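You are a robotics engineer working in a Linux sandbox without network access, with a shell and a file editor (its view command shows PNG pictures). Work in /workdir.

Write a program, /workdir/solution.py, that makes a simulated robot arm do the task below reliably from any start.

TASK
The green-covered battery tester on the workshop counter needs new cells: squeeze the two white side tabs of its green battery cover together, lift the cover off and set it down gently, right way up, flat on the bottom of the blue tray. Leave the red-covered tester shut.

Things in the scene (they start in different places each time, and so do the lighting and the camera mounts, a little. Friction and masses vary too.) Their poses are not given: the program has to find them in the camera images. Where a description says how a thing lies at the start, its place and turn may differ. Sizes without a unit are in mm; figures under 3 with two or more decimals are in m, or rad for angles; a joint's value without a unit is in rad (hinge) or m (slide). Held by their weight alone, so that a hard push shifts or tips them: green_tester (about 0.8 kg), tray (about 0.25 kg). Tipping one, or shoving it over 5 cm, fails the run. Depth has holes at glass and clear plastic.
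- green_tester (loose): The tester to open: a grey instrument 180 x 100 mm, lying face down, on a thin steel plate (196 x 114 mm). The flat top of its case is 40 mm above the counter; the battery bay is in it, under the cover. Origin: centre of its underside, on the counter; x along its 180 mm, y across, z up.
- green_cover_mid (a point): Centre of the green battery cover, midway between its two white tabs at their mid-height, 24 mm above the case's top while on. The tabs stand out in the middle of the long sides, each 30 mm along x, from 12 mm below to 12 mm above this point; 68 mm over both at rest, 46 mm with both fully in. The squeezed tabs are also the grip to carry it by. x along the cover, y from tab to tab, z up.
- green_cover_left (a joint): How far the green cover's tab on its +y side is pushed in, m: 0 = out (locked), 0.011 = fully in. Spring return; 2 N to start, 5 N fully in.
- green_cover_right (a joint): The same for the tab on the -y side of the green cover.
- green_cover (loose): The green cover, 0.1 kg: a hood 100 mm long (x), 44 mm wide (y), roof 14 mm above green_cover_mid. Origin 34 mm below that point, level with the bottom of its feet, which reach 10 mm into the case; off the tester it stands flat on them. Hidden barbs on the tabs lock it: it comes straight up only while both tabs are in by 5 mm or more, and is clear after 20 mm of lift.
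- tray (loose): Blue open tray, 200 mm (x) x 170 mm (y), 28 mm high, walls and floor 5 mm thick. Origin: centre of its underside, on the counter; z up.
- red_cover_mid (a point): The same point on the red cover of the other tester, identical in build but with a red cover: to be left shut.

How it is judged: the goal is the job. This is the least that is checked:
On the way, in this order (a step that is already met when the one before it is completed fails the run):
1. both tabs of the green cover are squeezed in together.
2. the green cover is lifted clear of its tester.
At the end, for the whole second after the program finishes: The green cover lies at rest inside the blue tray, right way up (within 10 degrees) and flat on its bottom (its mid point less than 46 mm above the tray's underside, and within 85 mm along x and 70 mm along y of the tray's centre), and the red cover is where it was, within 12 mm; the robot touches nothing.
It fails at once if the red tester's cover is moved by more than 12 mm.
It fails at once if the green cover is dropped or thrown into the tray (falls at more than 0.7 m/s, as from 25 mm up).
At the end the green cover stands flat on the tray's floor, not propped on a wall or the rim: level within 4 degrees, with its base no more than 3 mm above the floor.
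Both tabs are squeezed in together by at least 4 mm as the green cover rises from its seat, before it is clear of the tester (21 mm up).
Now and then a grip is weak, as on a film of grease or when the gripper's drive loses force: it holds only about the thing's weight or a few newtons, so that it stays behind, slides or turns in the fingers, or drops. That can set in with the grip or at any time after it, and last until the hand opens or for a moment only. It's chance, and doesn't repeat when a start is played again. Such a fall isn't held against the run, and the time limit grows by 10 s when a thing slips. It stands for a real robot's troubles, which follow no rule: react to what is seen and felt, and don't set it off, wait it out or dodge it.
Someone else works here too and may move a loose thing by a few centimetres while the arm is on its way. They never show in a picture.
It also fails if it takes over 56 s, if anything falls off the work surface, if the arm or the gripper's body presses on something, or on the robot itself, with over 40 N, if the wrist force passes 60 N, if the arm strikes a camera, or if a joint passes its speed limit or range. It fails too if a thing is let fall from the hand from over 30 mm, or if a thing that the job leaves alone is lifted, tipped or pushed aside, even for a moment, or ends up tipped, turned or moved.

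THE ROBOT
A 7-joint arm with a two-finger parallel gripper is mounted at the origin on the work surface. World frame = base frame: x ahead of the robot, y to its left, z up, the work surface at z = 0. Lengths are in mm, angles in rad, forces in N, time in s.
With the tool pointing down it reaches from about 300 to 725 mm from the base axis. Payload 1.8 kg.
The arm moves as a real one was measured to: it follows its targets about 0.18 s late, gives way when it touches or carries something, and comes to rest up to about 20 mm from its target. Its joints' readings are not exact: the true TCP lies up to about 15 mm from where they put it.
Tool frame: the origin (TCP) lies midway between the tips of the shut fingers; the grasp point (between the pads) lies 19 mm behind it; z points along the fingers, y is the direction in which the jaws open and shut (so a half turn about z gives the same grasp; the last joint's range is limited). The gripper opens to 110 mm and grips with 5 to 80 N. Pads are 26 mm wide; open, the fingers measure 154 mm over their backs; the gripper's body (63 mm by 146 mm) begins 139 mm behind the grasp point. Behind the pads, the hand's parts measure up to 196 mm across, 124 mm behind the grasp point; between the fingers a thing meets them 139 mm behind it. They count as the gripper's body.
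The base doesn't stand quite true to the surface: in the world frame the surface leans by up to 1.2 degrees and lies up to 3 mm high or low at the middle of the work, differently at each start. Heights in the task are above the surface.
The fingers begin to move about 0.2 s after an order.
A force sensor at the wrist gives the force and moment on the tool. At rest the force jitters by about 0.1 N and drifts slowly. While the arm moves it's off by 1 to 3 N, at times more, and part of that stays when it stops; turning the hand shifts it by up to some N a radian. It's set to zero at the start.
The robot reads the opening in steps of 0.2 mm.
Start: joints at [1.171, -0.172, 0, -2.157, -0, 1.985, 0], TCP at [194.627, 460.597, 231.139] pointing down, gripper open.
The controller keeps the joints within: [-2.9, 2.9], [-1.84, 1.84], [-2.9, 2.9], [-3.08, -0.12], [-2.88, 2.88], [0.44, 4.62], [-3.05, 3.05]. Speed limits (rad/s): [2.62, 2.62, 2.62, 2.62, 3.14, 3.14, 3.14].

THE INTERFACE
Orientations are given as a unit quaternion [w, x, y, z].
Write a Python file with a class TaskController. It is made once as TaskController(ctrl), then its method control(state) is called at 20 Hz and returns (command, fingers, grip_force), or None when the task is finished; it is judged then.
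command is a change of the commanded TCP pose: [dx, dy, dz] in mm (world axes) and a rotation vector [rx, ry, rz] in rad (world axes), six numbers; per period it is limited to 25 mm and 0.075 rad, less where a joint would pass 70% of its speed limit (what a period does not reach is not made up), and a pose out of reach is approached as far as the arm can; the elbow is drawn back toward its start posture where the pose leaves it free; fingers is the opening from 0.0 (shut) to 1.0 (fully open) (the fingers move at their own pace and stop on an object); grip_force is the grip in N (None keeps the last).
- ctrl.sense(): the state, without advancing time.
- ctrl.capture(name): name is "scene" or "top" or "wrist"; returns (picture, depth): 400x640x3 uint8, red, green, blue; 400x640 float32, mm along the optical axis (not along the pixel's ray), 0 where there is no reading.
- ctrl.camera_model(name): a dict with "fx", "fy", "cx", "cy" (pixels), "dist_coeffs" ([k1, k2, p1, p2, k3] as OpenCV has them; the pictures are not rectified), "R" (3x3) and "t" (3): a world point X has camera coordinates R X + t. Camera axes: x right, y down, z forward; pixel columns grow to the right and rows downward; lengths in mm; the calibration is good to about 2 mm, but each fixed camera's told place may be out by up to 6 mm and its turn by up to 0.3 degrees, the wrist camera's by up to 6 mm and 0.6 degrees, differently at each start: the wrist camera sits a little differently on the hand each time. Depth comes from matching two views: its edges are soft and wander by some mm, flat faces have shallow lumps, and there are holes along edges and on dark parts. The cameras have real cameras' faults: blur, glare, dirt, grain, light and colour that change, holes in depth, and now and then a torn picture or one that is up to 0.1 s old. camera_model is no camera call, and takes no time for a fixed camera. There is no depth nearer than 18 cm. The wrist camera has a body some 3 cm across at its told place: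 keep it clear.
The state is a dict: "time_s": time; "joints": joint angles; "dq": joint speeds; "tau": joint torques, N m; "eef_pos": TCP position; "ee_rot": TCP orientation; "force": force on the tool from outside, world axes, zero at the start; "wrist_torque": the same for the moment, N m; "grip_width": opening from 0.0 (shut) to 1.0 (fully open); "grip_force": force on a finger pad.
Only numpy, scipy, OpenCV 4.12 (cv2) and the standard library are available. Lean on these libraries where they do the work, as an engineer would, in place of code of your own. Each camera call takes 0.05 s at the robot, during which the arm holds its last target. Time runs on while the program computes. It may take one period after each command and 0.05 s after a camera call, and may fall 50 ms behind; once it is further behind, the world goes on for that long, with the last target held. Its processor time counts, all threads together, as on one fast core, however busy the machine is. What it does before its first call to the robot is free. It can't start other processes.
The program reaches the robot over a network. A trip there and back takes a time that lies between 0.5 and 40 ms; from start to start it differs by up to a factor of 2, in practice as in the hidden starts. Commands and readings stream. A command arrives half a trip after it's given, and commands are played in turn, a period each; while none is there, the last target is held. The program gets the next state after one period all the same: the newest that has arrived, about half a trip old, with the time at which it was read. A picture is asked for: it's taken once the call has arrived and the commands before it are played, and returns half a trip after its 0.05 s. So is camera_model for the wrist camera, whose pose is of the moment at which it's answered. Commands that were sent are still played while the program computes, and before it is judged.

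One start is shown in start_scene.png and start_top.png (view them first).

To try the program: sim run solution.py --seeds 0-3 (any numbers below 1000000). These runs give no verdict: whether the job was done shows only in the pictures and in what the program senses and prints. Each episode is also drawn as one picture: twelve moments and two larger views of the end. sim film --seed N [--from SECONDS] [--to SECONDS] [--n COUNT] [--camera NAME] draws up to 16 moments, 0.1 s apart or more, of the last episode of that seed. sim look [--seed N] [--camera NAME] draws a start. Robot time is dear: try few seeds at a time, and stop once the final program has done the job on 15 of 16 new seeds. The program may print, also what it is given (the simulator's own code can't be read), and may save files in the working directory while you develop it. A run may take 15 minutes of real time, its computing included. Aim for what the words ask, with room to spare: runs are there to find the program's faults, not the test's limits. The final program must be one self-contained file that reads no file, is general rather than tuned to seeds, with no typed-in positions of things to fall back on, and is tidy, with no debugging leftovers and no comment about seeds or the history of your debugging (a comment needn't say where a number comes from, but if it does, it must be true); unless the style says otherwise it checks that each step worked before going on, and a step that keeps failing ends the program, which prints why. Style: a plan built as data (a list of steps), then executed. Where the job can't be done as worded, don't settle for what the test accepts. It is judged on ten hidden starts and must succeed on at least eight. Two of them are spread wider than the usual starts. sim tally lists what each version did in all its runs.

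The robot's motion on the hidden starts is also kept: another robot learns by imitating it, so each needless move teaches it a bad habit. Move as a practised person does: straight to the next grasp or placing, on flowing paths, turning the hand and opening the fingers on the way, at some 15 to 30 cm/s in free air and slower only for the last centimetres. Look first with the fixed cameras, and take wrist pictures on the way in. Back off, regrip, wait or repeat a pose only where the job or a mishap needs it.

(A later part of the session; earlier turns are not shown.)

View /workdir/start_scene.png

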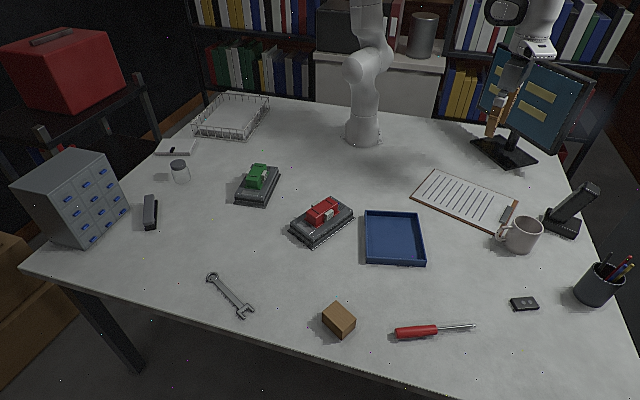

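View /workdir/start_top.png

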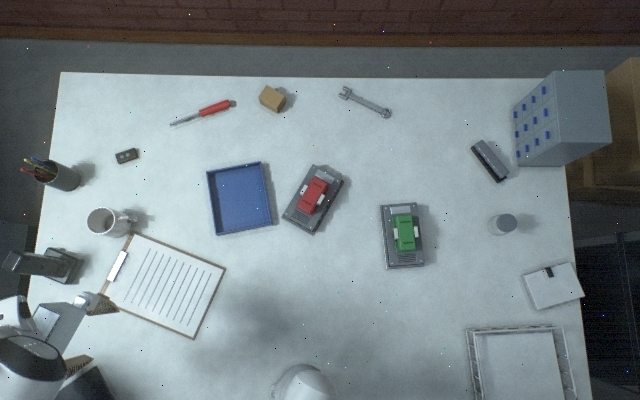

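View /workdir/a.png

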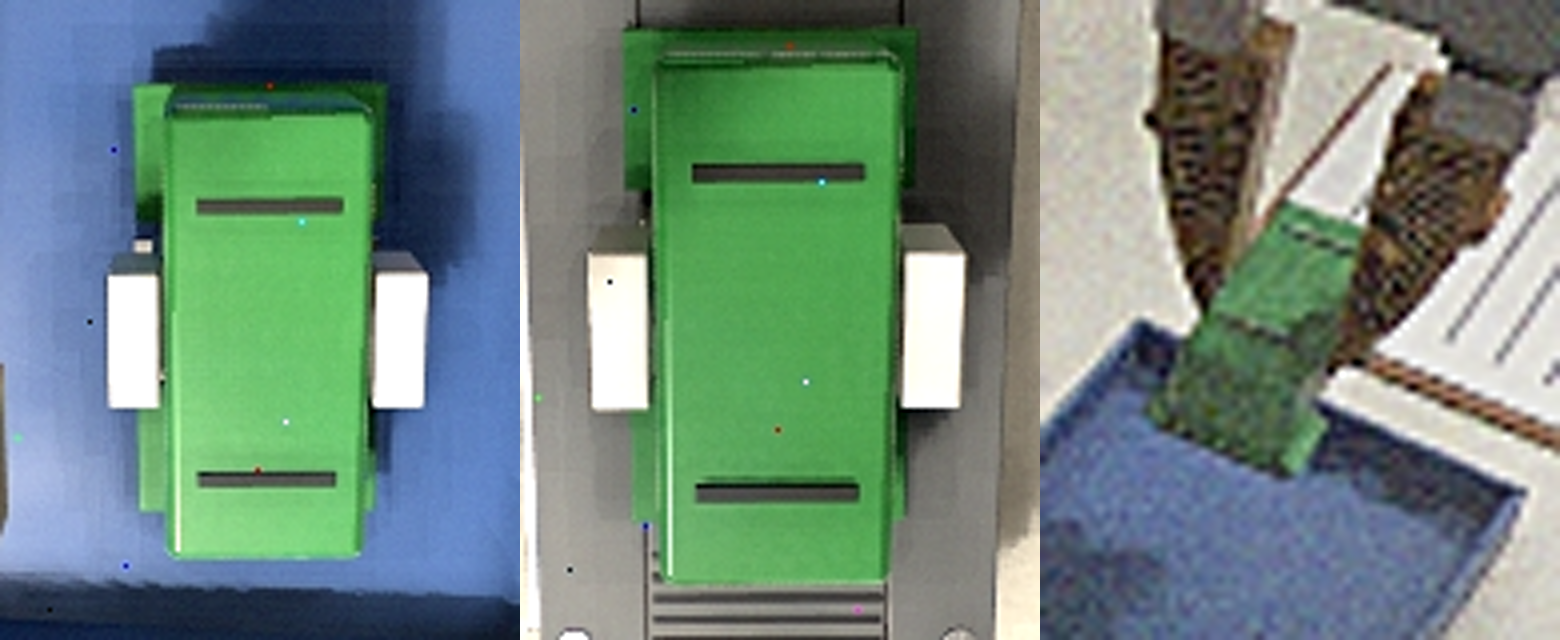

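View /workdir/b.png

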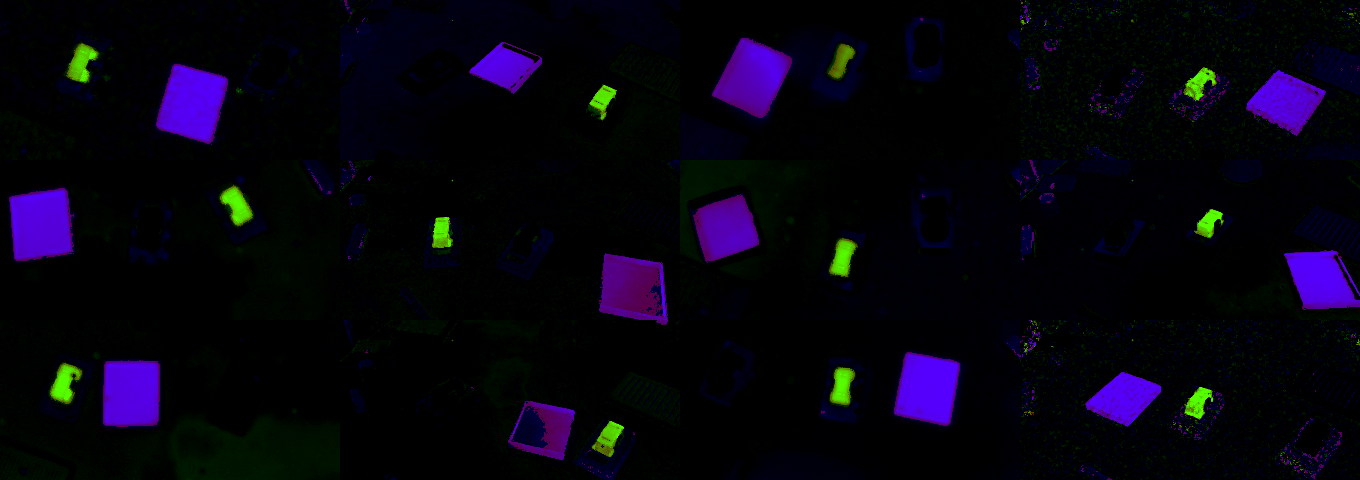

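```bash
cd /workdir; cat > solution.py <<'E'
"""Take the green battery cover off its tester and stand it in the blue tray.

The fixed cameras find the cover and the tray. Wrist pictures taken on the way in
correct both, and since they measure relative to the hand, the errors of the joint
readings drop out. The job is a list of steps (see the end of the file); a step that
fails raises Mishap, after which the robot looks again and makes a new list.

Units: mm, rad, N, s.
"""
from collections import Counter, deque, namedtuple

import cv2
import numpy as np
from scipy.optimize import least_squares
from scipy.spatial.transform import Rotation

UP = np.array([0.0, 0.0, 1.0])

# The things. The cover's frame is at its mid point, the tray's on its underside.
ROOF_ABOVE_MID = 14.0
FEET_BELOW_MID = 34.0
COVER_SIZE = (100.0, 44.0)
TABS_SIZE = (30.0, 68.0)
CLEAR_LIFT = 21.0
TRAY_SIZE = (200.0, 170.0)
TRAY_FLOOR = 5.0
TRAY_RIM = 28.0

# The robot.
PERIOD = 0.05
ARM_LAG = 0.22
FULL_OPENING = 110.0
PAD_HALF_WIDTH = 13.0
WORK_RADII = (250.0, 820.0)

# How the job is done.
TIPS_BELOW_MID = 13.0           # the pads cover the tabs and stay 11 mm above the case
GRIP_FORCE = 30.0
SQUEEZED_WIDTHS = (38.0, 52.0)  # jaw opening with both tabs well in
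RELEASE_OPENING = 88.0
CRUISE_SPEED = 270.0
ACCELERATION = 550.0
TURN_SPEED = 1.1
CARRY_CLEARANCE = 25.0
MAX_FAILURES = 4                # of any one step


class Mishap(Exception):
    """A step did not work."""


# ---------------------------------------------------------------- geometry

class Pose(namedtuple("Pose", "pos rot")):
    """A frame: its origin and its Rotation."""

    def __mul__(self, other):
        return Pose(self.pos + self.rot.apply(other.pos), self.rot * other.rot)

    def inv(self):
        back = self.rot.inv()
        return Pose(-back.apply(self.pos), back)

    def axis(self, index):
        return self.rot.as_matrix()[:, index]

    def moved(self, shift):
        return Pose(self.pos + shift, self.rot)

    def local(self, points):
        """World points in this frame."""
        return (points - self.pos) @ self.rot.as_matrix()


class Plane(namedtuple("Plane", "point normal")):
    def height(self, points):
        return (points - self.point) @ self.normal

    def frame(self):
        return Pose(self.point, frame_with(self.normal, np.array([1.0, 0.0, 0.0])))


def unit(vector):
    return vector / max(np.linalg.norm(vector), 1e-9)


def angle_between(a, b):
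    return np.arccos(np.clip(unit(a) @ unit(b), -1.0, 1.0))


def frame_with(z_axis, x_hint):
    """The rotation with this z axis whose x axis is nearest to x_hint."""
    y_axis = unit(np.cross(z_axis, x_hint))
    return Rotation.from_matrix(np.column_stack([np.cross(y_axis, z_axis), y_axis, z_axis]))


def turned_toward(pose, direction, ways=2):
    """Of a symmetric thing's equivalent turns about z, the one with x nearest to direction."""
    turns = [pose.rot * Rotation.from_rotvec(UP * 2 * np.pi * k / ways) for k in range(ways)]
    return Pose(pose.pos, max(turns, key=lambda r: r.as_matrix()[:, 0] @ direction))


def thinned(array, count):
    return array[::max(1, len(array) // count)]


def fit_plane(points, tolerance, up, max_tilt):
    """The best supported plane facing within max_tilt of up (RANSAC), or None."""
    points = thinned(points, 1200).astype(float)
    if len(points) < 30:
        return None
    a, b, c = points[np.random.default_rng(0).integers(len(points), size=(3, 80))]
    normals = np.cross(b - a, c - a)
    normals /= np.linalg.norm(normals, axis=1, keepdims=True) + 1e-9
    near = np.abs(points @ normals.T - np.sum(a * normals, axis=1)) < tolerance
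    votes = near.sum(axis=0) * (np.abs(normals @ up) > np.cos(max_tilt))
    if votes.max() < 20:
        return None
    inliers = near[:, votes.argmax()]
    for _ in range(3):
        centre = points[inliers].mean(axis=0)
        normal = np.linalg.svd(points[inliers] - centre, full_matrices=False)[2][2]
        plane = Plane(centre, normal * np.sign(normal @ up))
        inliers = np.abs(plane.height(points)) < tolerance
    return plane


def long_rectangle(xy):
    """(x, y, turn of the long side) of the smallest rectangle round the points."""
    centre, (width, length), degrees = cv2.minAreaRect(xy.astype(np.float32))
    return np.array([*centre, np.radians(degrees + (90 if width < length else 0))])


def fit_outline(xy, is_thing, boxes, guess, blurs):
    """Lay an outline (centred boxes) over labelled points: ((x, y, turn), overlap 0..1)."""
    def outside(place, points):
        cos, sin = np.cos(place[2]), np.sin(place[2])
        local = np.abs((points - place[:2]) @ np.array([[cos, -sin], [sin, cos]]))
        return np.min([np.maximum(local[:, 0] - lx / 2, local[:, 1] - ly / 2)
                       for lx, ly in boxes], axis=0)

    place = guess
    for blur in blurs:
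        edge = thinned(np.flatnonzero(np.abs(outside(place, xy)) < 4 * blur), 700)
        if len(edge) < 30:
            return place, 0.0
        points, sign = xy[edge], np.where(is_thing[edge], 1.0, -1.0)
        place = least_squares(lambda p: np.tanh(outside(p, points) / blur) + sign, place,
                              x_scale=[1.0, 1.0, 0.02], ftol=1e-3, max_nfev=10).x
    inside = outside(place, xy) < 0
    return place, np.sum(inside & is_thing) / max(1, np.sum(inside | is_thing))


def pose_on(frame, place, height=0.0):
    return frame * Pose(np.array([*place[:2], height]), Rotation.from_rotvec(UP * place[2]))


# ---------------------------------------------------------------- seeing

class Camera:
    """A camera's pixel rays and its told pose."""

    def __init__(self, model, stride):
        self.stride = stride
        self.pose = Pose(np.asarray(model["t"], float), Rotation.from_matrix(model["R"])).inv()
        matrix = np.array([[model["fx"], 0, model["cx"]], [0, model["fy"], model["cy"]], [0, 0, 1]])
        pixels = np.dstack(np.meshgrid(np.arange(0.0, 640, stride), np.arange(0.0, 400, stride)))
        flat = cv2.undistortPoints(pixels.reshape(-1, 1, 2), matrix,
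                                   np.asarray(model["dist_coeffs"], float))
        self.shape = pixels.shape[:2]
        self.rays = np.column_stack([flat[:, 0], np.ones(len(flat))]).astype(np.float32)

    def cloud(self, depth, pose):
        """(points, which of them have a reading) for the camera at pose."""
        depth = depth[::self.stride, ::self.stride].reshape(-1, 1)
        turn = pose.rot.as_matrix().T.astype(np.float32)
        return (self.rays * depth) @ turn + pose.pos.astype(np.float32), depth[:, 0] > 0


class View:
    """One picture as a coloured point cloud over the work surface, without the fingers."""

    def __init__(self, camera, pose, picture, depth, tool, opening):
        self.shape, self.eye, self.tool = camera.shape, pose.pos, tool
        self.points, self.valid = camera.cloud(depth, pose)
        radius = np.hypot(self.points[:, 0], self.points[:, 1])
        self.valid &= (radius > WORK_RADII[0]) & (radius < WORK_RADII[1])
        x, y, z = tool.local(self.points).T
        self.valid &= ~((np.abs(x) < PAD_HALF_WIDTH + 5) & (np.abs(y) > opening / 2 - 3)
                        & (np.abs(y) < opening / 2 + 40) & (z < 6))
        self.noise = max(1.5, 0.004 * (self.eye[2]))

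        colour = cv2.medianBlur(picture, 3)[::camera.stride, ::camera.stride].reshape(-1, 3)
        low = thinned(np.flatnonzero(self.valid & (np.abs(self.points[:, 2]) < 32)), 3000)
        white = np.median(colour[low], axis=0) + 1.0 if len(low) else np.ones(3)
        red, green, blue = (colour * np.clip(white.mean() / white, 0.8, 1.25).astype(np.float32)).T
        self.green = green - np.maximum(red, blue) > 0.08 * (green + 15)
        self.blue = blue - np.maximum(red, green) > 0.08 * (blue + 15)
        self.surface = fit_plane(self.points[low[~self.blue[low]]], self.noise, UP, 0.12)
        if self.surface is not None:
            self.height = self.surface.height(self.points)

    def blobs(self, mask):
        """Index arrays of the mask's largest patches."""
        image = mask.reshape(self.shape).astype(np.uint8)
        image = cv2.morphologyEx(image, cv2.MORPH_CLOSE, np.ones((3, 3)))
        image = cv2.morphologyEx(image, cv2.MORPH_OPEN, np.ones((3, 3)))
        _, labels, stats, _ = cv2.connectedComponentsWithStats(image)
        largest = 1 + np.argsort(-stats[1:, cv2.CC_STAT_AREA])[:3]
        found = [np.flatnonzero((labels.ravel() == k) & mask) for k in largest]
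        return [blob for blob in found if len(blob) >= 60]

    def find_cover(self):
        """The pose of the green cover, found by its roof, or None."""
        if self.surface is None:
            return None
        for blob in self.blobs(self.valid & self.green & (self.height > 8) & (self.height < 300)):
            green = self.points[blob]
            roof = fit_plane(green, self.noise, self.surface.normal, np.radians(50))
            if roof is None:
                continue
            frame = roof.frame()
            on_roof = frame.local(green[np.abs(roof.height(green)) < self.noise])
            guess = long_rectangle(on_roof[:, :2])
            # Each pixel either shows the roof or the tabs, or looks past them.
            near = self.valid & (np.abs(self.points[:, 0] - roof.point[0]) < 110) \
                              & (np.abs(self.points[:, 1] - roof.point[1]) < 110)
            local, eye = frame.local(self.points[near]), frame.local(self.eye)
            local = local[local[:, 2] < self.noise + 2]
            xy = eye[:2] + (local[:, :2] - eye[:2]) * (eye[2] / (eye[2] - local[:, 2:]))
            close = np.linalg.norm(xy - guess[:2], axis=1) < 68
            place, overlap = fit_outline(xy[close], local[close, 2] > -self.noise - 4,
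                                         [COVER_SIZE, TABS_SIZE], guess, (4.0, 2.0))
            if overlap > 0.72:
                return pose_on(frame, place, -ROOF_ABOVE_MID)
        return None

    def find_tray(self, expected=None):
        """The pose of the tray, or None. With an expected pose, part of it in view will do."""
        if self.surface is None:
            return None
        frame = self.surface.frame()
        blue = self.valid & self.blue & (self.height > -10) & (self.height < TRAY_RIM + 10)
        bare = self.valid & ~self.blue & (self.height < 3)
        if expected is None:
            guesses = [long_rectangle(frame.local(self.points[blob])[:, :2])
                       for blob in self.blobs(blue)]
        else:
            local = frame.inv() * expected
            guesses = [np.array([*local.pos[:2], np.arctan2(*local.axis(0)[1::-1])])]
        known = thinned(np.flatnonzero(blue | bare), 30000)
        xy = frame.local(self.points[known])[:, :2]
        for guess in guesses:
            close = np.linalg.norm(xy - guess[:2], axis=1) < 200
            place, overlap = fit_outline(xy[close], blue[known][close], [TRAY_SIZE], guess,
                                         (20.0, 8.0, 3.0))
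            if overlap > 0.7:
                return pose_on(frame, place)
        return None


def finger_offset(points):
    """Where the open fingers seem to be, from where they are, in tool-frame wrist points."""
    x, y, z = points.T
    near = (np.abs(x) < 25) & (z > -45) & (z < -8)
    offsets = []
    for side in (1, -1):
        finger = points[near & (np.abs(side * y - FULL_OPENING / 2 - 10) < 22)]
        if len(finger) < 150:
            return None
        edge = np.percentile(finger[:, 0], 93)
        pad = finger[finger[:, 0] < edge - 8]
        if len(pad) < 30:
            return None
        offsets.append([edge - PAD_HALF_WIDTH, np.median(pad[:, 1]) - side * FULL_OPENING / 2, 0.0])
    return np.clip(np.mean(offsets, axis=0), -8.0, 8.0)


# ---------------------------------------------------------------- moving

class Route:
    """A path through waypoints with rounded corners, and the speed along it."""

    def __init__(self, start, corners, goal, start_speed, end_speed, turn_span):
        points = [start.pos]
        for corner, before, after in corners:
            points += self.rounded(points[-1], corner, before, after)
        points = np.array(points + [goal.pos])
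        lengths = np.r_[0.0, np.cumsum(np.linalg.norm(np.diff(points, axis=0), axis=1) + 1e-6)]
        self.length = lengths[-1]
        self.s = np.linspace(0.0, self.length, max(5, int(self.length / 3)))
        self.points = np.column_stack([np.interp(self.s, lengths, c) for c in points.T])
        self.start, self.goal = start, goal
        self.turn = (goal.rot * start.rot.inv()).as_rotvec()
        first, last = min(turn_span[0], self.length / 4), min(turn_span[1], self.length / 2)
        share = np.clip((self.s - first) / (self.length - first - last), 0.0, 1.0)
        self.turned = share * share * (3 - 2 * share)

        step = self.s[1]
        bend = np.linalg.norm(np.gradient(np.gradient(self.points, step, axis=0), step, axis=0), axis=1)
        turn_rate = np.linalg.norm(self.turn) * np.gradient(self.turned, step)
        self.speed = np.min([
            np.full_like(self.s, CRUISE_SPEED),
            np.sqrt(1.5 * ACCELERATION / (bend + 1e-6)),
            TURN_SPEED / (turn_rate + 1e-6),
            start_speed + 3.0 * self.s,
            end_speed + 1.8 * (self.length - self.s)], axis=0)
        for i in range(len(self.s) - 2, -1, -1):
            self.speed[i] = min(self.speed[i], np.sqrt(self.speed[i + 1] ** 2 + 2 * ACCELERATION * step))

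    @staticmethod
    def rounded(previous, corner, before, leave_at):
        """Points of a curve that starts up to `before` ahead of corner and ends at leave_at."""
        enter_at = corner + unit(previous - corner) * min(before, np.linalg.norm(previous - corner))
        u = np.linspace(0.0, 1.0, 40)[:, None]
        return list((1 - u) ** 2 * enter_at + 2 * u * (1 - u) * corner + u ** 2 * leave_at)

    def pose_at(self, s):
        turn = Rotation.from_rotvec(self.turn * np.interp(s, self.s, self.turned))
        return Pose(np.array([np.interp(s, self.s, c) for c in self.points.T]), turn * self.start.rot)


class Arm:
    """Leads the TCP along a route whose goal may be corrected on the way."""

    def __init__(self, state):
        self.read(state)
        self.sent = self.reference = self.pose
        self.history = deque([(self.time, self.pose)], maxlen=12)
        self.trim = np.zeros(6)         # makes up for where the arm settles short
        self.trim_height = True
        self.opening_order, self.force_order = FULL_OPENING, GRIP_FORCE
        self.speed = 0.0
        self.start_route([], self.pose)

    def read(self, state):
        self.time = state["time_s"]
        self.pose = Pose(np.array(state["eef_pos"], float),
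                         Rotation.from_quat(np.roll(state["ee_rot"], -1)))
        self.force = np.array(state["force"], float)
        self.opening = state["grip_width"] * FULL_OPENING
        self.pad_force = state["grip_force"]

    def start_route(self, corners, goal, start_speed=CRUISE_SPEED, end_speed=30.0, turn_span=(0, 0)):
        self.route = Route(self.reference, corners, goal, start_speed, end_speed, turn_span)
        self.progress, self.pace = 0.0, 1.0
        self.shift, self.shift_rate = np.zeros(6), np.zeros(6)
        self.goal = goal

    def to_go(self):
        return np.linalg.norm(self.goal.pos - self.pose.pos)

    def route_done(self):
        return self.progress >= self.route.length

    def step(self):
        """Advance along the route by one period; returns the order for the robot."""
        # The time that a picture took is made up, so that the motion keeps flowing.
        dt = np.clip(self.time - self.history[-1][0], PERIOD, 0.13)
        wanted = self.pace * np.interp(self.progress, self.route.s, self.route.speed)
        self.speed = np.clip(wanted, self.speed - 2 * ACCELERATION * dt, self.speed + ACCELERATION * dt)
        self.progress = min(self.route.length, self.progress + min(self.speed * dt, 22.0))
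        if self.route_done():
            self.speed = 0.0

        missing = difference(self.goal, self.route.goal) - self.shift
        self.shift_rate += (limited(6.0 * missing, 130.0, 0.8) - self.shift_rate) * 0.65
        self.shift += self.shift_rate * PERIOD
        self.reference = displaced(self.route.pose_at(self.progress), self.shift)
        self.history.append((self.time, self.reference))
        self.update_trim(dt)

        command = limited(difference(displaced(self.reference, self.trim), self.sent), 24.0, 0.07)
        self.sent = displaced(self.sent, command)
        return command, self.opening_order / FULL_OPENING, self.force_order

    def update_trim(self, dt):
        """Integrate the error that the arm's lag does not explain, mainly at low speed."""
        times = [time for time, _ in self.history]
        offsets = np.array([difference(pose, self.pose) for _, pose in self.history])
        error = np.array([np.interp(self.time - ARM_LAG, times, c) for c in offsets.T])
        rate = (offsets[-1] - offsets[0]) / max(times[-1] - times[0], PERIOD)
        sideways, turning = np.linalg.norm(rate[:2]), np.linalg.norm(rate[3:])
        gain = 2.0 / (1 + (sideways / 60) ** 2 + (turning / 0.2) ** 2) * np.ones(6)
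        gain[2] *= self.trim_height / (1 + (rate[2] / 60) ** 2)
        self.trim = limited(self.trim + gain * limited(error, 8.0, 0.04) * dt, 25.0, 0.08)

    def stay(self, pose):
        """Give up the route and hold this pose."""
        self.reference = pose
        self.start_route([], pose)


def difference(pose, origin):
    """The six numbers (shift, rotation vector) that take origin to pose."""
    return np.r_[pose.pos - origin.pos, (pose.rot * origin.rot.inv()).as_rotvec()]


def displaced(pose, change):
    return Pose(pose.pos + change[:3], Rotation.from_rotvec(change[3:]) * pose.rot)


def limited(change, length, angle):
    return np.r_[change[:3] * min(1.0, length / (np.linalg.norm(change[:3]) + 1e-9)),
                 change[3:] * min(1.0, angle / (np.linalg.norm(change[3:]) + 1e-9))]


# ---------------------------------------------------------------- the job

TOOL_ON_COVER = Pose(-TIPS_BELOW_MID * UP, Rotation.from_rotvec([np.pi, 0.0, 0.0]))


class Job:
    """What is known of the scene, and the steps. Each step yields one order per period."""

    def __init__(self, ctrl, state):
        self.ctrl = ctrl
        self.arm = Arm(state)
        self.cameras = {name: Camera(ctrl.camera_model(name), stride)
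                        for name, stride in (("top", 1), ("scene", 1), ("wrist", 2))}
        self.mount = self.arm.pose.inv() * self.cameras["wrist"].pose
        self.cover = self.tray = self.surface = self.obstacles = None
        self.held = None                # the cover's pose in the tool frame while it is gripped

    # -- looking

    def look(self, name):
        camera = self.cameras[name]
        picture, depth = self.ctrl.capture(name)
        self.arm.read(self.ctrl.sense())
        pose = self.arm.pose * self.mount if name == "wrist" else camera.pose
        return View(camera, pose, picture, depth, self.arm.pose, self.arm.opening)

    def levelled(self, cover):
        """The cover's pose, with a tilt no larger than the measuring noise taken out."""
        if angle_between(cover.axis(2), self.surface.normal) > np.radians(5):
            return cover
        return Pose(cover.pos, frame_with(self.surface.normal, cover.axis(0)))

    def highest_between(self, start, end):
        """The height of the tallest thing that a carried cover could meet on this line."""
        line = end[:2] - start[:2]
        xy = self.obstacles[:, :2] - start[:2]
        along = np.clip(xy @ line / max(line @ line, 1.0), 0.0, 1.0)
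        heights = self.obstacles[np.linalg.norm(xy - along[:, None] * line, axis=1) < 100, 2]
        return np.sort(heights)[-10] if len(heights) >= 10 else TRAY_RIM

    # -- waiting

    def until(self, done, seconds, watch=None):
        """Let the arm go on until done() holds; returns whether it did in time."""
        deadline = self.arm.time + seconds
        while not done():
            if self.arm.time >= deadline:
                return False
            yield self.arm.step()
            if watch:
                watch()
        return True

    def halt(self):
        self.arm.pace = 0.0
        yield from self.until(lambda: self.arm.speed == 0, 1.0)
        self.arm.stay(self.arm.reference)

    # -- steps

    def calibrate_wrist_camera(self):
        """Correct the wrist camera's told place by where it sees the open fingers."""
        camera = self.cameras["wrist"]
        for _ in range(3):
            points, valid = camera.cloud(self.ctrl.capture("wrist")[1], self.mount)
            offset = finger_offset(points[valid])
            if offset is not None:
                self.mount = self.mount.moved(-offset)
                return
            yield self.arm.step()
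        print("The fingers were not seen: going by the wrist camera's told place.")

    def survey(self):
        """Find the cover, the tray and what stands between them with the fixed cameras."""
        for name in ("top", "scene"):
            view = self.look(name)
            if self.cover is None:
                cover = view.find_cover()
                if cover is not None:
                    self.surface = view.surface
                    self.cover = Pose(cover.pos, frame_with(view.surface.normal, cover.axis(0)))
                    others = view.valid & (view.height > 15) & (view.height < 150) & (
                        np.linalg.norm(view.points[:, :2] - cover.pos[:2], axis=1) > 65)
                    self.obstacles = np.column_stack([view.points[others, :2], view.height[others]])
            if self.tray is None:
                self.tray = view.find_tray()
            if self.cover is not None and self.tray is not None:
                return
            yield self.arm.step()
        raise Mishap("the %s is not to be seen" % ("cover" if self.cover is None else "tray"))

    def grasp_pose(self):
        return turned_toward(self.cover, np.r_[self.cover.pos[:2], 0.0]) * TOOL_ON_COVER

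    def reach(self):
        """Swing over the cover and down round its tabs, correcting the aim by wrist pictures."""
        arm = self.arm
        goal = self.grasp_pose()
        self.cover = goal * TOOL_ON_COVER.inv()
        out = -goal.axis(2)
        far = np.linalg.norm((goal.pos - arm.pose.pos)[:2])
        top = np.clip(far, 60.0, 160.0)
        arm.opening_order, arm.trim_height = FULL_OPENING, True
        arm.start_route([(goal.pos + out * top, 110.0, goal.pos + out * top * 0.55)], goal,
                        turn_span=(0.0, top))
        free = arm.force.copy()

        def watch():
            miss = np.linalg.norm(arm.goal.local(arm.pose.pos)[:2])
            arm.pace = np.clip((18.0 - miss) / 8.0, 0.0, 1.0) if arm.to_go() < 70 else 1.0
            if arm.to_go() < 60 and np.linalg.norm(arm.force - free) > 9:
                raise Mishap("the fingers met something on the way down")

        sightings = deque(maxlen=3)
        for distance in (125.0, 80.0, 45.0, 14.0):
            if not (yield from self.until(lambda: arm.to_go() < distance, 8.0, watch)):
                raise Mishap("the arm does not get to the cover")
            if distance > 60:
                free = arm.force.copy()
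            self.sight_cover(sightings)
            if not sightings and distance < 100:
                raise Mishap("the cover is not where it was expected")
            yield arm.step()

        def in_place():
            x, y, z = np.abs(arm.goal.local(arm.pose.pos))
            return x < 4 and y < 4 and z < 3.5
        if not (yield from self.until(in_place, 3.0, watch)) and arm.to_go() > 8:
            raise Mishap("the hand does not settle round the tabs")

    def sight_cover(self, sightings):
        """Take a wrist picture and aim the hand at the cover as it shows there."""
        view = self.look("wrist")
        cover = view.find_cover()
        if cover is None:
            return
        self.surface = view.surface
        cover = turned_toward(self.levelled(cover), self.cover.axis(0))
        sightings.append(cover.pos[2])
        # An old picture taken on the way down shows the cover too low.
        height = max(cover.pos[2], np.median(sightings))
        self.cover = Pose(np.r_[cover.pos[:2], height], cover.rot)
        self.arm.goal = self.cover * TOOL_ON_COVER

    def squeezed(self):
        return SQUEEZED_WIDTHS[0] < self.arm.opening < SQUEEZED_WIDTHS[1]

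    def squeeze(self):
        """Close the fingers until both tabs are in."""
        arm = self.arm
        arm.opening_order, arm.force_order = 0.0, GRIP_FORCE
        yield from self.until(lambda: arm.pad_force > 0.7 * GRIP_FORCE and self.squeezed(), 1.2)
        arm.trim_height = False
        yield arm.step()
        if not self.squeezed():
            raise Mishap("the tabs did not go in (jaws at %.0f mm)" % arm.opening)
        self.held = TOOL_ON_COVER.inv()
        self.held.pos[2] = arm.pose.local(self.cover.pos)[2]

    def check_grip(self):
        if not self.squeezed():
            raise Mishap("the grip is lost (jaws at %.0f mm)" % self.arm.opening)

    def sight_load(self, view):
        """Update how the cover sits in the fingers."""
        cover = view.find_cover()
        if cover is None:
            return
        held = turned_toward(view.tool.inv() * cover, np.array([1.0, 0.0, 0.0]))
        if np.linalg.norm(held.pos) > 45:
            raise Mishap("the cover has stayed behind")
        pitch = np.arctan2(held.axis(2)[0], -held.axis(2)[2])
        pitch = pitch if abs(pitch) > np.radians(3) else 0.0
        self.held = Pose(held.pos * [1, 0, 1], Rotation.from_rotvec([0.0, -pitch, 0.0]) * TOOL_ON_COVER.rot)

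    def place_pose(self):
        """The tool pose that stands the held cover in the middle of the tray."""
        spot = self.tray * Pose((TRAY_FLOOR + FEET_BELOW_MID) * UP, Rotation.identity())
        return spot * self.held.inv()

    def lift(self):
        """Start the carry with a straight pull, and see that the cover comes along."""
        arm = self.arm
        start, free = arm.pose, arm.force[2]
        self.tray = turned_toward(self.tray, start.axis(0) + 0.3 * unit(self.tray.pos), ways=4)
        goal = self.place_pose()
        feet = self.surface.height(self.cover.pos) - FEET_BELOW_MID
        rise = max(60.0, self.highest_between(start.pos, goal.pos) + CARRY_CLEARANCE + 8 - feet)
        above_start = arm.reference.pos + rise * self.surface.normal
        above_goal = np.r_[goal.pos[:2], above_start[2]]
        across = above_goal - above_start
        bend = min(55.0, np.linalg.norm(across) / 2)
        arm.start_route([(above_start, min(rise - 35.0, 40.0), above_start + unit(across) * bend),
                         (above_goal, bend, above_goal - 0.45 * (above_goal - goal.pos))],
                        goal, start_speed=60.0, turn_span=(rise, above_goal[2] - goal.pos[2]))

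        def watch():
            self.check_grip()
            if arm.force[2] < free - 9:
                raise Mishap("the cover is stuck")
        if not (yield from self.until(lambda: arm.pose.pos[2] > start.pos[2] + CLEAR_LIFT + 8, 3.0, watch)):
            raise Mishap("the hand does not rise")
        arm.trim_height = True
        self.sight_load(self.look("wrist"))

    def carry(self):
        """Go on to above the tray, correcting the aim by wrist pictures."""
        arm = self.arm
        seen = False

        def watch():
            self.check_grip()
            miss = np.linalg.norm((arm.goal.pos - arm.pose.pos)[:2])
            low = arm.route.length - arm.progress < TRAY_RIM + 15
            arm.pace = np.clip((45.0 - miss) / 15.0, 0.0, 1.0) if low else 1.0

        for distance in (110.0, 60.0, 25.0):
            if not (yield from self.until(lambda: arm.to_go() < distance, 8.0, watch)):
                raise Mishap("the arm does not get to the tray")
            view = self.look("wrist")
            self.sight_load(view)
            tray = view.find_tray(self.tray) if distance > 50 else None
            if tray is not None:
                self.tray, seen = tray, True
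            elif not seen and distance < 100:
                raise Mishap("the tray is not where it was expected")
            elif seen and view.surface is not None:
                self.tray = self.tray.moved(-view.surface.height(self.tray.pos) * UP)
            arm.goal = self.place_pose()
            yield arm.step()

    def set_down(self):
        """Lower the cover until the tray's floor bears it."""
        arm = self.arm
        arm.trim_height, arm.pace = False, 1.0
        floor = arm.goal.pos[2]
        forces = deque([arm.force[2]], maxlen=8)
        deadline = arm.time + 4.0
        while True:
            if arm.route_done():
                arm.goal = arm.goal.moved(-25.0 * PERIOD * UP)
            yield arm.step()
            self.check_grip()
            gap = arm.pose.pos[2] - floor
            push = arm.force[2] - np.median(forces)
            if gap > 4:
                forces.append(arm.force[2])
            if gap < -4 or (gap < 4 and push > 2.0) or (gap < 9 and push > 4.0):
                break
            if push > 7 or arm.time > deadline:
                raise Mishap("the cover does not get down to the floor (%.0f mm short)" % gap)
        arm.stay(Pose(np.r_[arm.reference.pos[:2], arm.pose.pos[2] - 2.0], arm.reference.rot))

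    def release(self):
        """Open the fingers past the tabs and rise out of the way."""
        arm = self.arm
        arm.opening_order = max(RELEASE_OPENING, arm.opening)
        if not (yield from self.until(lambda: arm.opening > TABS_SIZE[1] + 8, 2.0)):
            raise Mishap("the fingers do not open")
        self.held = None
        arm.start_route([], arm.reference.moved(-70.0 * arm.pose.axis(2)), end_speed=70.0)
        yield from self.until(arm.route_done, 3.0)
        yield from self.until(lambda: arm.to_go() < 15, 0.5)

    def stands_in_tray(self):
        cover = self.tray.inv() * self.cover
        return (abs(cover.pos[2] - TRAY_FLOOR - FEET_BELOW_MID) < 4
                and angle_between(cover.axis(2), UP) < np.radians(4)
                and np.all(np.abs(cover.pos[:2]) < np.min(TRAY_SIZE) / 2 - 20))

    def inspect(self):
        """See where the cover is now."""
        for name in ("wrist", "wrist", "scene", "top"):
            view = self.look(name)
            cover = view.find_cover()
            if cover is not None:
                self.cover, self.surface = cover, view.surface
                tray = view.find_tray(self.tray)
                self.tray = tray or self.tray.moved(-view.surface.height(self.tray.pos) * UP)
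                return
            yield self.arm.step()
        raise Mishap("the cover is not to be seen")

    def confirm(self):
        yield from self.inspect()
        if not self.stands_in_tray():
            raise Mishap("the cover does not stand flat in the tray")


Step = namedtuple("Step", "name action")

PREPARE = [Step("calibrate the wrist camera", Job.calibrate_wrist_camera),
           Step("survey", Job.survey)]
TRANSFER = [Step("reach", Job.reach),
            Step("squeeze", Job.squeeze),
            Step("lift", Job.lift),
            Step("carry", Job.carry),
            Step("set down", Job.set_down),
            Step("release", Job.release),
            Step("confirm", Job.confirm)]
RECOVER = [Step("halt", Job.halt),
           Step("release", Job.release),
           Step("inspect", Job.inspect)]


class TaskController:
    def __init__(self, ctrl):
        self.job = Job(ctrl, ctrl.sense())
        self.orders = self.execute(PREPARE + TRANSFER)

    def control(self, state):
        self.job.arm.read(state)
        return next(self.orders, None)

    def execute(self, plan):
        plan, failures = deque(plan), Counter()
        while plan:
            step = plan.popleft()
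            try:
                yield from step.action(self.job)
            except Mishap as mishap:
                print("%.1f s, %s: %s." % (self.job.arm.time, step.name, mishap))
                failures[step.name] += 1
                if failures[step.name] >= MAX_FAILURES:
                    print("Giving up: '%s' keeps failing." % step.name)
                    return
                plan = deque(PREPARE[1:] + TRANSFER if step in PREPARE else RECOVER + TRANSFER)
        print("%.1f s: the cover stands in the tray." % self.job.arm.time)
E
cat > t1.py <<'E'
import pickle,time,numpy as np
from solution import *
np.set_printoptions(precision=1,suppress=True,linewidth=200)
def f(p):
    if p is None: return None
    return p.pos, round(np.degrees(np.arctan2(*p.axis(0)[1::-1])+np.pi/2)%180-90,1), round(np.degrees(angle_between(p.axis(2),UP)),1)
def tool(st): return Pose(st['eef_pos'],Rotation.from_quat(np.roll(st['ee_rot'],-1)))
if __name__=='__main__':
  for i in range(6):
    d=pickle.load(open(f'data/g_{i}.pkl','rb'));T=tool(d['st'])
    for n in('top','scene'):
        (im,dep),m=d[n];c=Camera(m,1);t0=time.process_time();v=View(c,c.pose,im,dep,T,110);t1=time.process_time();a=v.find_cover();t2=time.process_time();b=v.find_tray();t3=time.process_time()
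        print(i,n,f(a),f(b),'%.3f %.3f %.3f'%(t1-t0,t2-t1,t3-t2))
    (im,dep),m=d['wrist'];c=Camera(m,2);P,ok=c.cloud(dep,T.inv()*c.pose);print(finger_offset(P[ok]))
  for i in range(2):
    log,pics=pickle.load(open(f'data/e_{i}.pkl','rb'));tr=None
    for n,im,dep,m,st in pics:
        c=Camera(m,2 if n=='wrist' else 1);T=tool(st)
        t0=time.process_time();v=View(c,c.pose,im,dep,T,st['grip_width']*110);t1=time.process_time();a=v.find_cover();t2=time.process_time();b=v.find_tray(tr);t3=time.process_time()
        if tr is None: tr=b.moved(np.array([30,-30,0]))
        print(i,n,T.pos,f(a),f(b),'%.3f %.3f %.3f'%(t1-t0,t2-t1,t3-t2))
E
OMP_NUM_THREADS=1 OPENBLAS_NUM_THREADS=1 python3 t1.py
```

```text
0 top (array([544.3, 237.5,  68.3]), np.float64(-17.9), np.float64(1.1)) (array([432.9, -86.4,  -1. ]), np.float64(-16.2), np.float64(0.9)) 0.022 0.010 0.010
0 scene (array([546.3, 240.6,  70. ]), np.float64(-18.0), np.float64(0.9)) (array([427. , -81.9,  -0.4]), np.float64(-16.3), np.float64(1.1)) 0.015 0.007 0.009
[-3.3  1.6  0. ]
1 top (array([553.9, -17.8,  66.6]), np.float64(-21.1), np.float64(1.0)) (array([512.3, 249.1,   6.2]), np.float64(-23.3), np.float64(0.7)) 0.017 0.008 0.010
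1 scene (array([557.7, -15.9,  70.8]), np.float64(-22.1), np.float64(1.0)) (array([511.2, 249.7,  10.7]), np.float64(-23.0), np.float64(0.8)) 0.019 0.008 0.011
[-2.4  2.   0. ]
2 top (array([ 584.9, -264.4,   54.7]), np.float64(21.1), np.float64(2.0)) (array([609.8, 326.4,  -6.6]), np.float64(1.9), np.float64(1.0)) 0.016 0.008 0.010
2 scene (array([ 601.1, -268.1,   59.5]), np.float64(19.8), np.float64(2.7)) (array([619.3, 320.4,  -4.2]), np.float64(1.8), np.float64(1.0)) 0.017 0.007 0.010
[-1.6 -3.5  0. ]
3 top (array([423.7, -32.8,  60.1]), np.float64(-12.5), np.float64(0.6)) (array([531.1, 338. ,  -0.7]), np.float64(19.9), np.float64(1.0)) 0.017 0.010 0.010
3 scene (array([435.2, -28.9,  57.6]), np.float64(-15.4), np.float64(4.4)) (array([532.8, 340.8,  -2.2]), np.float64(20.2), np.float64(1.1)) 0.017 0.007 0.010
[1.2 0.5 0. ]
4 top (array([580. , 256.2,  58. ]), np.float64(-19.3), np.float64(1.9)) (array([549. ,  61.4,  -4.4]), np.float64(-1.6), np.float64(0.9)) 0.014 0.007 0.009
4 scene (array([588.6, 254.8,  69.7]), np.float64(-20.2), np.float64(0.5)) (array([553.8,  57.7,   7.1]), np.float64(-1.5), np.float64(0.9)) 0.014 0.008 0.009
[2.4 0.6 0. ]
5 top (array([536.6, -35.9,  58.7]), np.float64(-10.0), np.float64(1.0)) (array([ 538.2, -295.1,   -9.2]), np.float64(-12.5), np.float64(1.0)) 0.016 0.008 0.008
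5 scene (array([548.4, -37.7,  68.4]), np.float64(-8.0), np.float64(2.8)) (array([ 544.9, -297.1,   -0.3]), np.float64(-11.6), np.float64(1.0)) 0.015 0.008 0.010
[5.3 2.1 0. ]
0 top [194.5 460.2 229.6] (array([553.9, -17.8,  66.6]), np.float64(-21.1), np.float64(1.0)) (array([512.3, 249.1,   6.2]), np.float64(-23.3), np.float64(0.7)) 0.015 0.007 0.009
0 wrist [194.4 460.2 229.6] None (array([525.2, 252.2,  16.2]), np.float64(-22.8), np.float64(1.4)) 0.005 0.001 0.008
0 wrist [549.5 -24.4 196.3] (array([558. , -29.7,  72.9]), np.float64(-22.1), np.float64(0.8)) (array([515.4, 235.6,   7.5]), np.float64(-22.7), np.float64(0.8)) 0.005 0.008 0.007
0 wrist [554.4 -21.6 138.3] (array([557.9, -28.4,  72.9]), np.float64(-21.6), np.float64(0.7)) None 0.005 0.007 0.008
0 top [554.4 -21.6 138.3] None (array([515.9, 259.9,   6. ]), np.float64(-24.2), np.float64(0.6)) 0.017 0.002 0.009
0 scene [554.4 -21.5 138.3] (array([559. , -17.2,  70.6]), np.float64(-21.4), np.float64(0.9)) (array([511. , 249.7,  11.3]), np.float64(-22.9), np.float64(0.9)) 0.016 0.008 0.007
0 wrist [554.7 -28.6 109.9] (array([557.8, -27.6,  72.8]), np.float64(-21.6), np.float64(0.8)) None 0.005 0.008 0.009
0 wrist [556.9 -28.9  61.1] (array([557.6, -26.3,  72.8]), np.float64(-21.7), np.float64(0.8)) (array([531.5, 285.8,   8.1]), np.float64(-21.9), np.float64(0.8)) 0.005 0.008 0.008
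0 wrist [557.9 -27.5  61.4] (array([557. , -27.8,  72.8]), np.float64(-22.6), np.float64(0.8)) (array([512.5, 238.7,   7.9]), np.float64(-22.0), np.float64(0.8)) 0.005 0.007 0.008
0 wrist [560.7 -26.9 130.6] (array([559.6, -27. , 142. ]), np.float64(-22.7), np.float64(1.6)) (array([514. , 237.6,   7.5]), np.float64(-22.4), np.float64(0.8)) 0.005 0.008 0.007
0 wrist [511.3 246.1 134.8] (array([510.4, 245.7, 146.2]), np.float64(-19.3), np.float64(1.2)) (array([521.5, 241.2,  11.9]), np.float64(-22.4), np.float64(1.4)) 0.005 0.007 0.007
0 top [511.4 246.1 134.8] None (array([512.4, 247.4,   5.9]), np.float64(-23.4), np.float64(0.6)) 0.017 0.001 0.007
0 scene [511.4 246.1 134.8] (array([507.4, 246.5, 145.4]), np.float64(-16.8), np.float64(1.1)) (array([512.1, 249.5,  11. ]), np.float64(-22.3), np.float64(0.9)) 0.014 0.007 0.009
0 wrist [512.8 246.9  39.6] (array([512.4, 246.7,  51.1]), np.float64(-20.1), np.float64(0.7)) (array([519. , 243.7,  11.8]), np.float64(-22.2), np.float64(1.4)) 0.005 0.008 0.009
0 wrist [518.  244.5 133.5] (array([514.3, 243.7,  50.9]), np.float64(-18.4), np.float64(1.3)) (array([520.2, 242.3,  11.9]), np.float64(-22.4), np.float64(1.4)) 0.005 0.007 0.008
1 top [194.4 460.2 229.6] (array([ 584.9, -264.4,   54.7]), np.float64(21.1), np.float64(2.0)) (array([609.8, 326.4,  -6.6]), np.float64(1.9), np.float64(1.0)) 0.014 0.008 0.010
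1 wrist [194.5 460.2 229.6] None (array([626.7, 325.6,  12. ]), np.float64(4.0), np.float64(0.4)) 0.004 0.010 0.007
1 wrist [ 591.  -262.8  190.9] (array([ 586.6, -284. ,   69. ]), np.float64(20.5), np.float64(1.8)) None 0.005 0.006 0.002
1 wrist [ 588.8 -265.4  139.7] (array([ 587.8, -282.4,   69.1]), np.float64(20.8), np.float64(1.7)) None 0.004 0.007 0.002
1 top [ 588.8 -265.3  139.7] None (array([610.9, 326.4,  -7.1]), np.float64(1.5), np.float64(1.0)) 0.014 0.010 0.007
1 scene [ 588.8 -265.3  139.7] (array([ 601.2, -267.9,   59.8]), np.float64(21.9), np.float64(2.5)) (array([619.8, 319.7,  -4.2]), np.float64(1.7), np.float64(0.8)) 0.013 0.007 0.007
1 wrist [ 584.9 -281.5  103.6] (array([ 587.7, -281.2,   68.6]), np.float64(20.9), np.float64(2.0)) None 0.004 0.008 0.002
1 wrist [ 586.4 -283.3   57.2] (array([ 588.8, -279.4,   68.5]), np.float64(20.9), np.float64(2.0)) None 0.005 0.007 0.002
1 wrist [ 586.6 -283.8   57.2] (array([ 587.4, -278.2,   68.4]), np.float64(19.6), np.float64(2.0)) None 0.005 0.008 0.002
1 wrist [ 590.1 -284.1  127.7] (array([ 590.4, -277.6,  138.7]), np.float64(18.7), np.float64(2.0)) None 0.004 0.007 0.001
1 wrist [611.3 325.5 130.9] (array([613.6, 331.6, 142.1]), np.float64(-0.1), np.float64(1.3)) (array([628.4, 312.6,   4.1]), np.float64(1.9), np.float64(1.0)) 0.005 0.008 0.007
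1 top [611.6 325.3 130.9] (array([600.5, 336.9, 133. ]), np.float64(2.0), np.float64(1.5)) (array([610.7, 325.2,  -7.4]), np.float64(1.3), np.float64(1.1)) 0.014 0.009 0.007
1 scene [611.5 325.3 130.9] None (array([619.8, 320.7,  -3.9]), np.float64(1.3), np.float64(0.8)) 0.014 0.010 0.007
1 wrist [614.6 325.7  31.6] (array([617.2, 330.9,  42.9]), np.float64(0.1), np.float64(1.4)) (array([624.9, 315.9,   3.8]), np.float64(3.1), np.float64(0.8)) 0.005 0.007 0.008
1 wrist [616.3 325.8 115.1] (array([619.7, 328.2,  43. ]), np.float64(1.2), np.float64(1.2)) (array([625.8, 314.1,   4.2]), np.float64(2.3), np.float64(0.9)) 0.005 0.007 0.007
```

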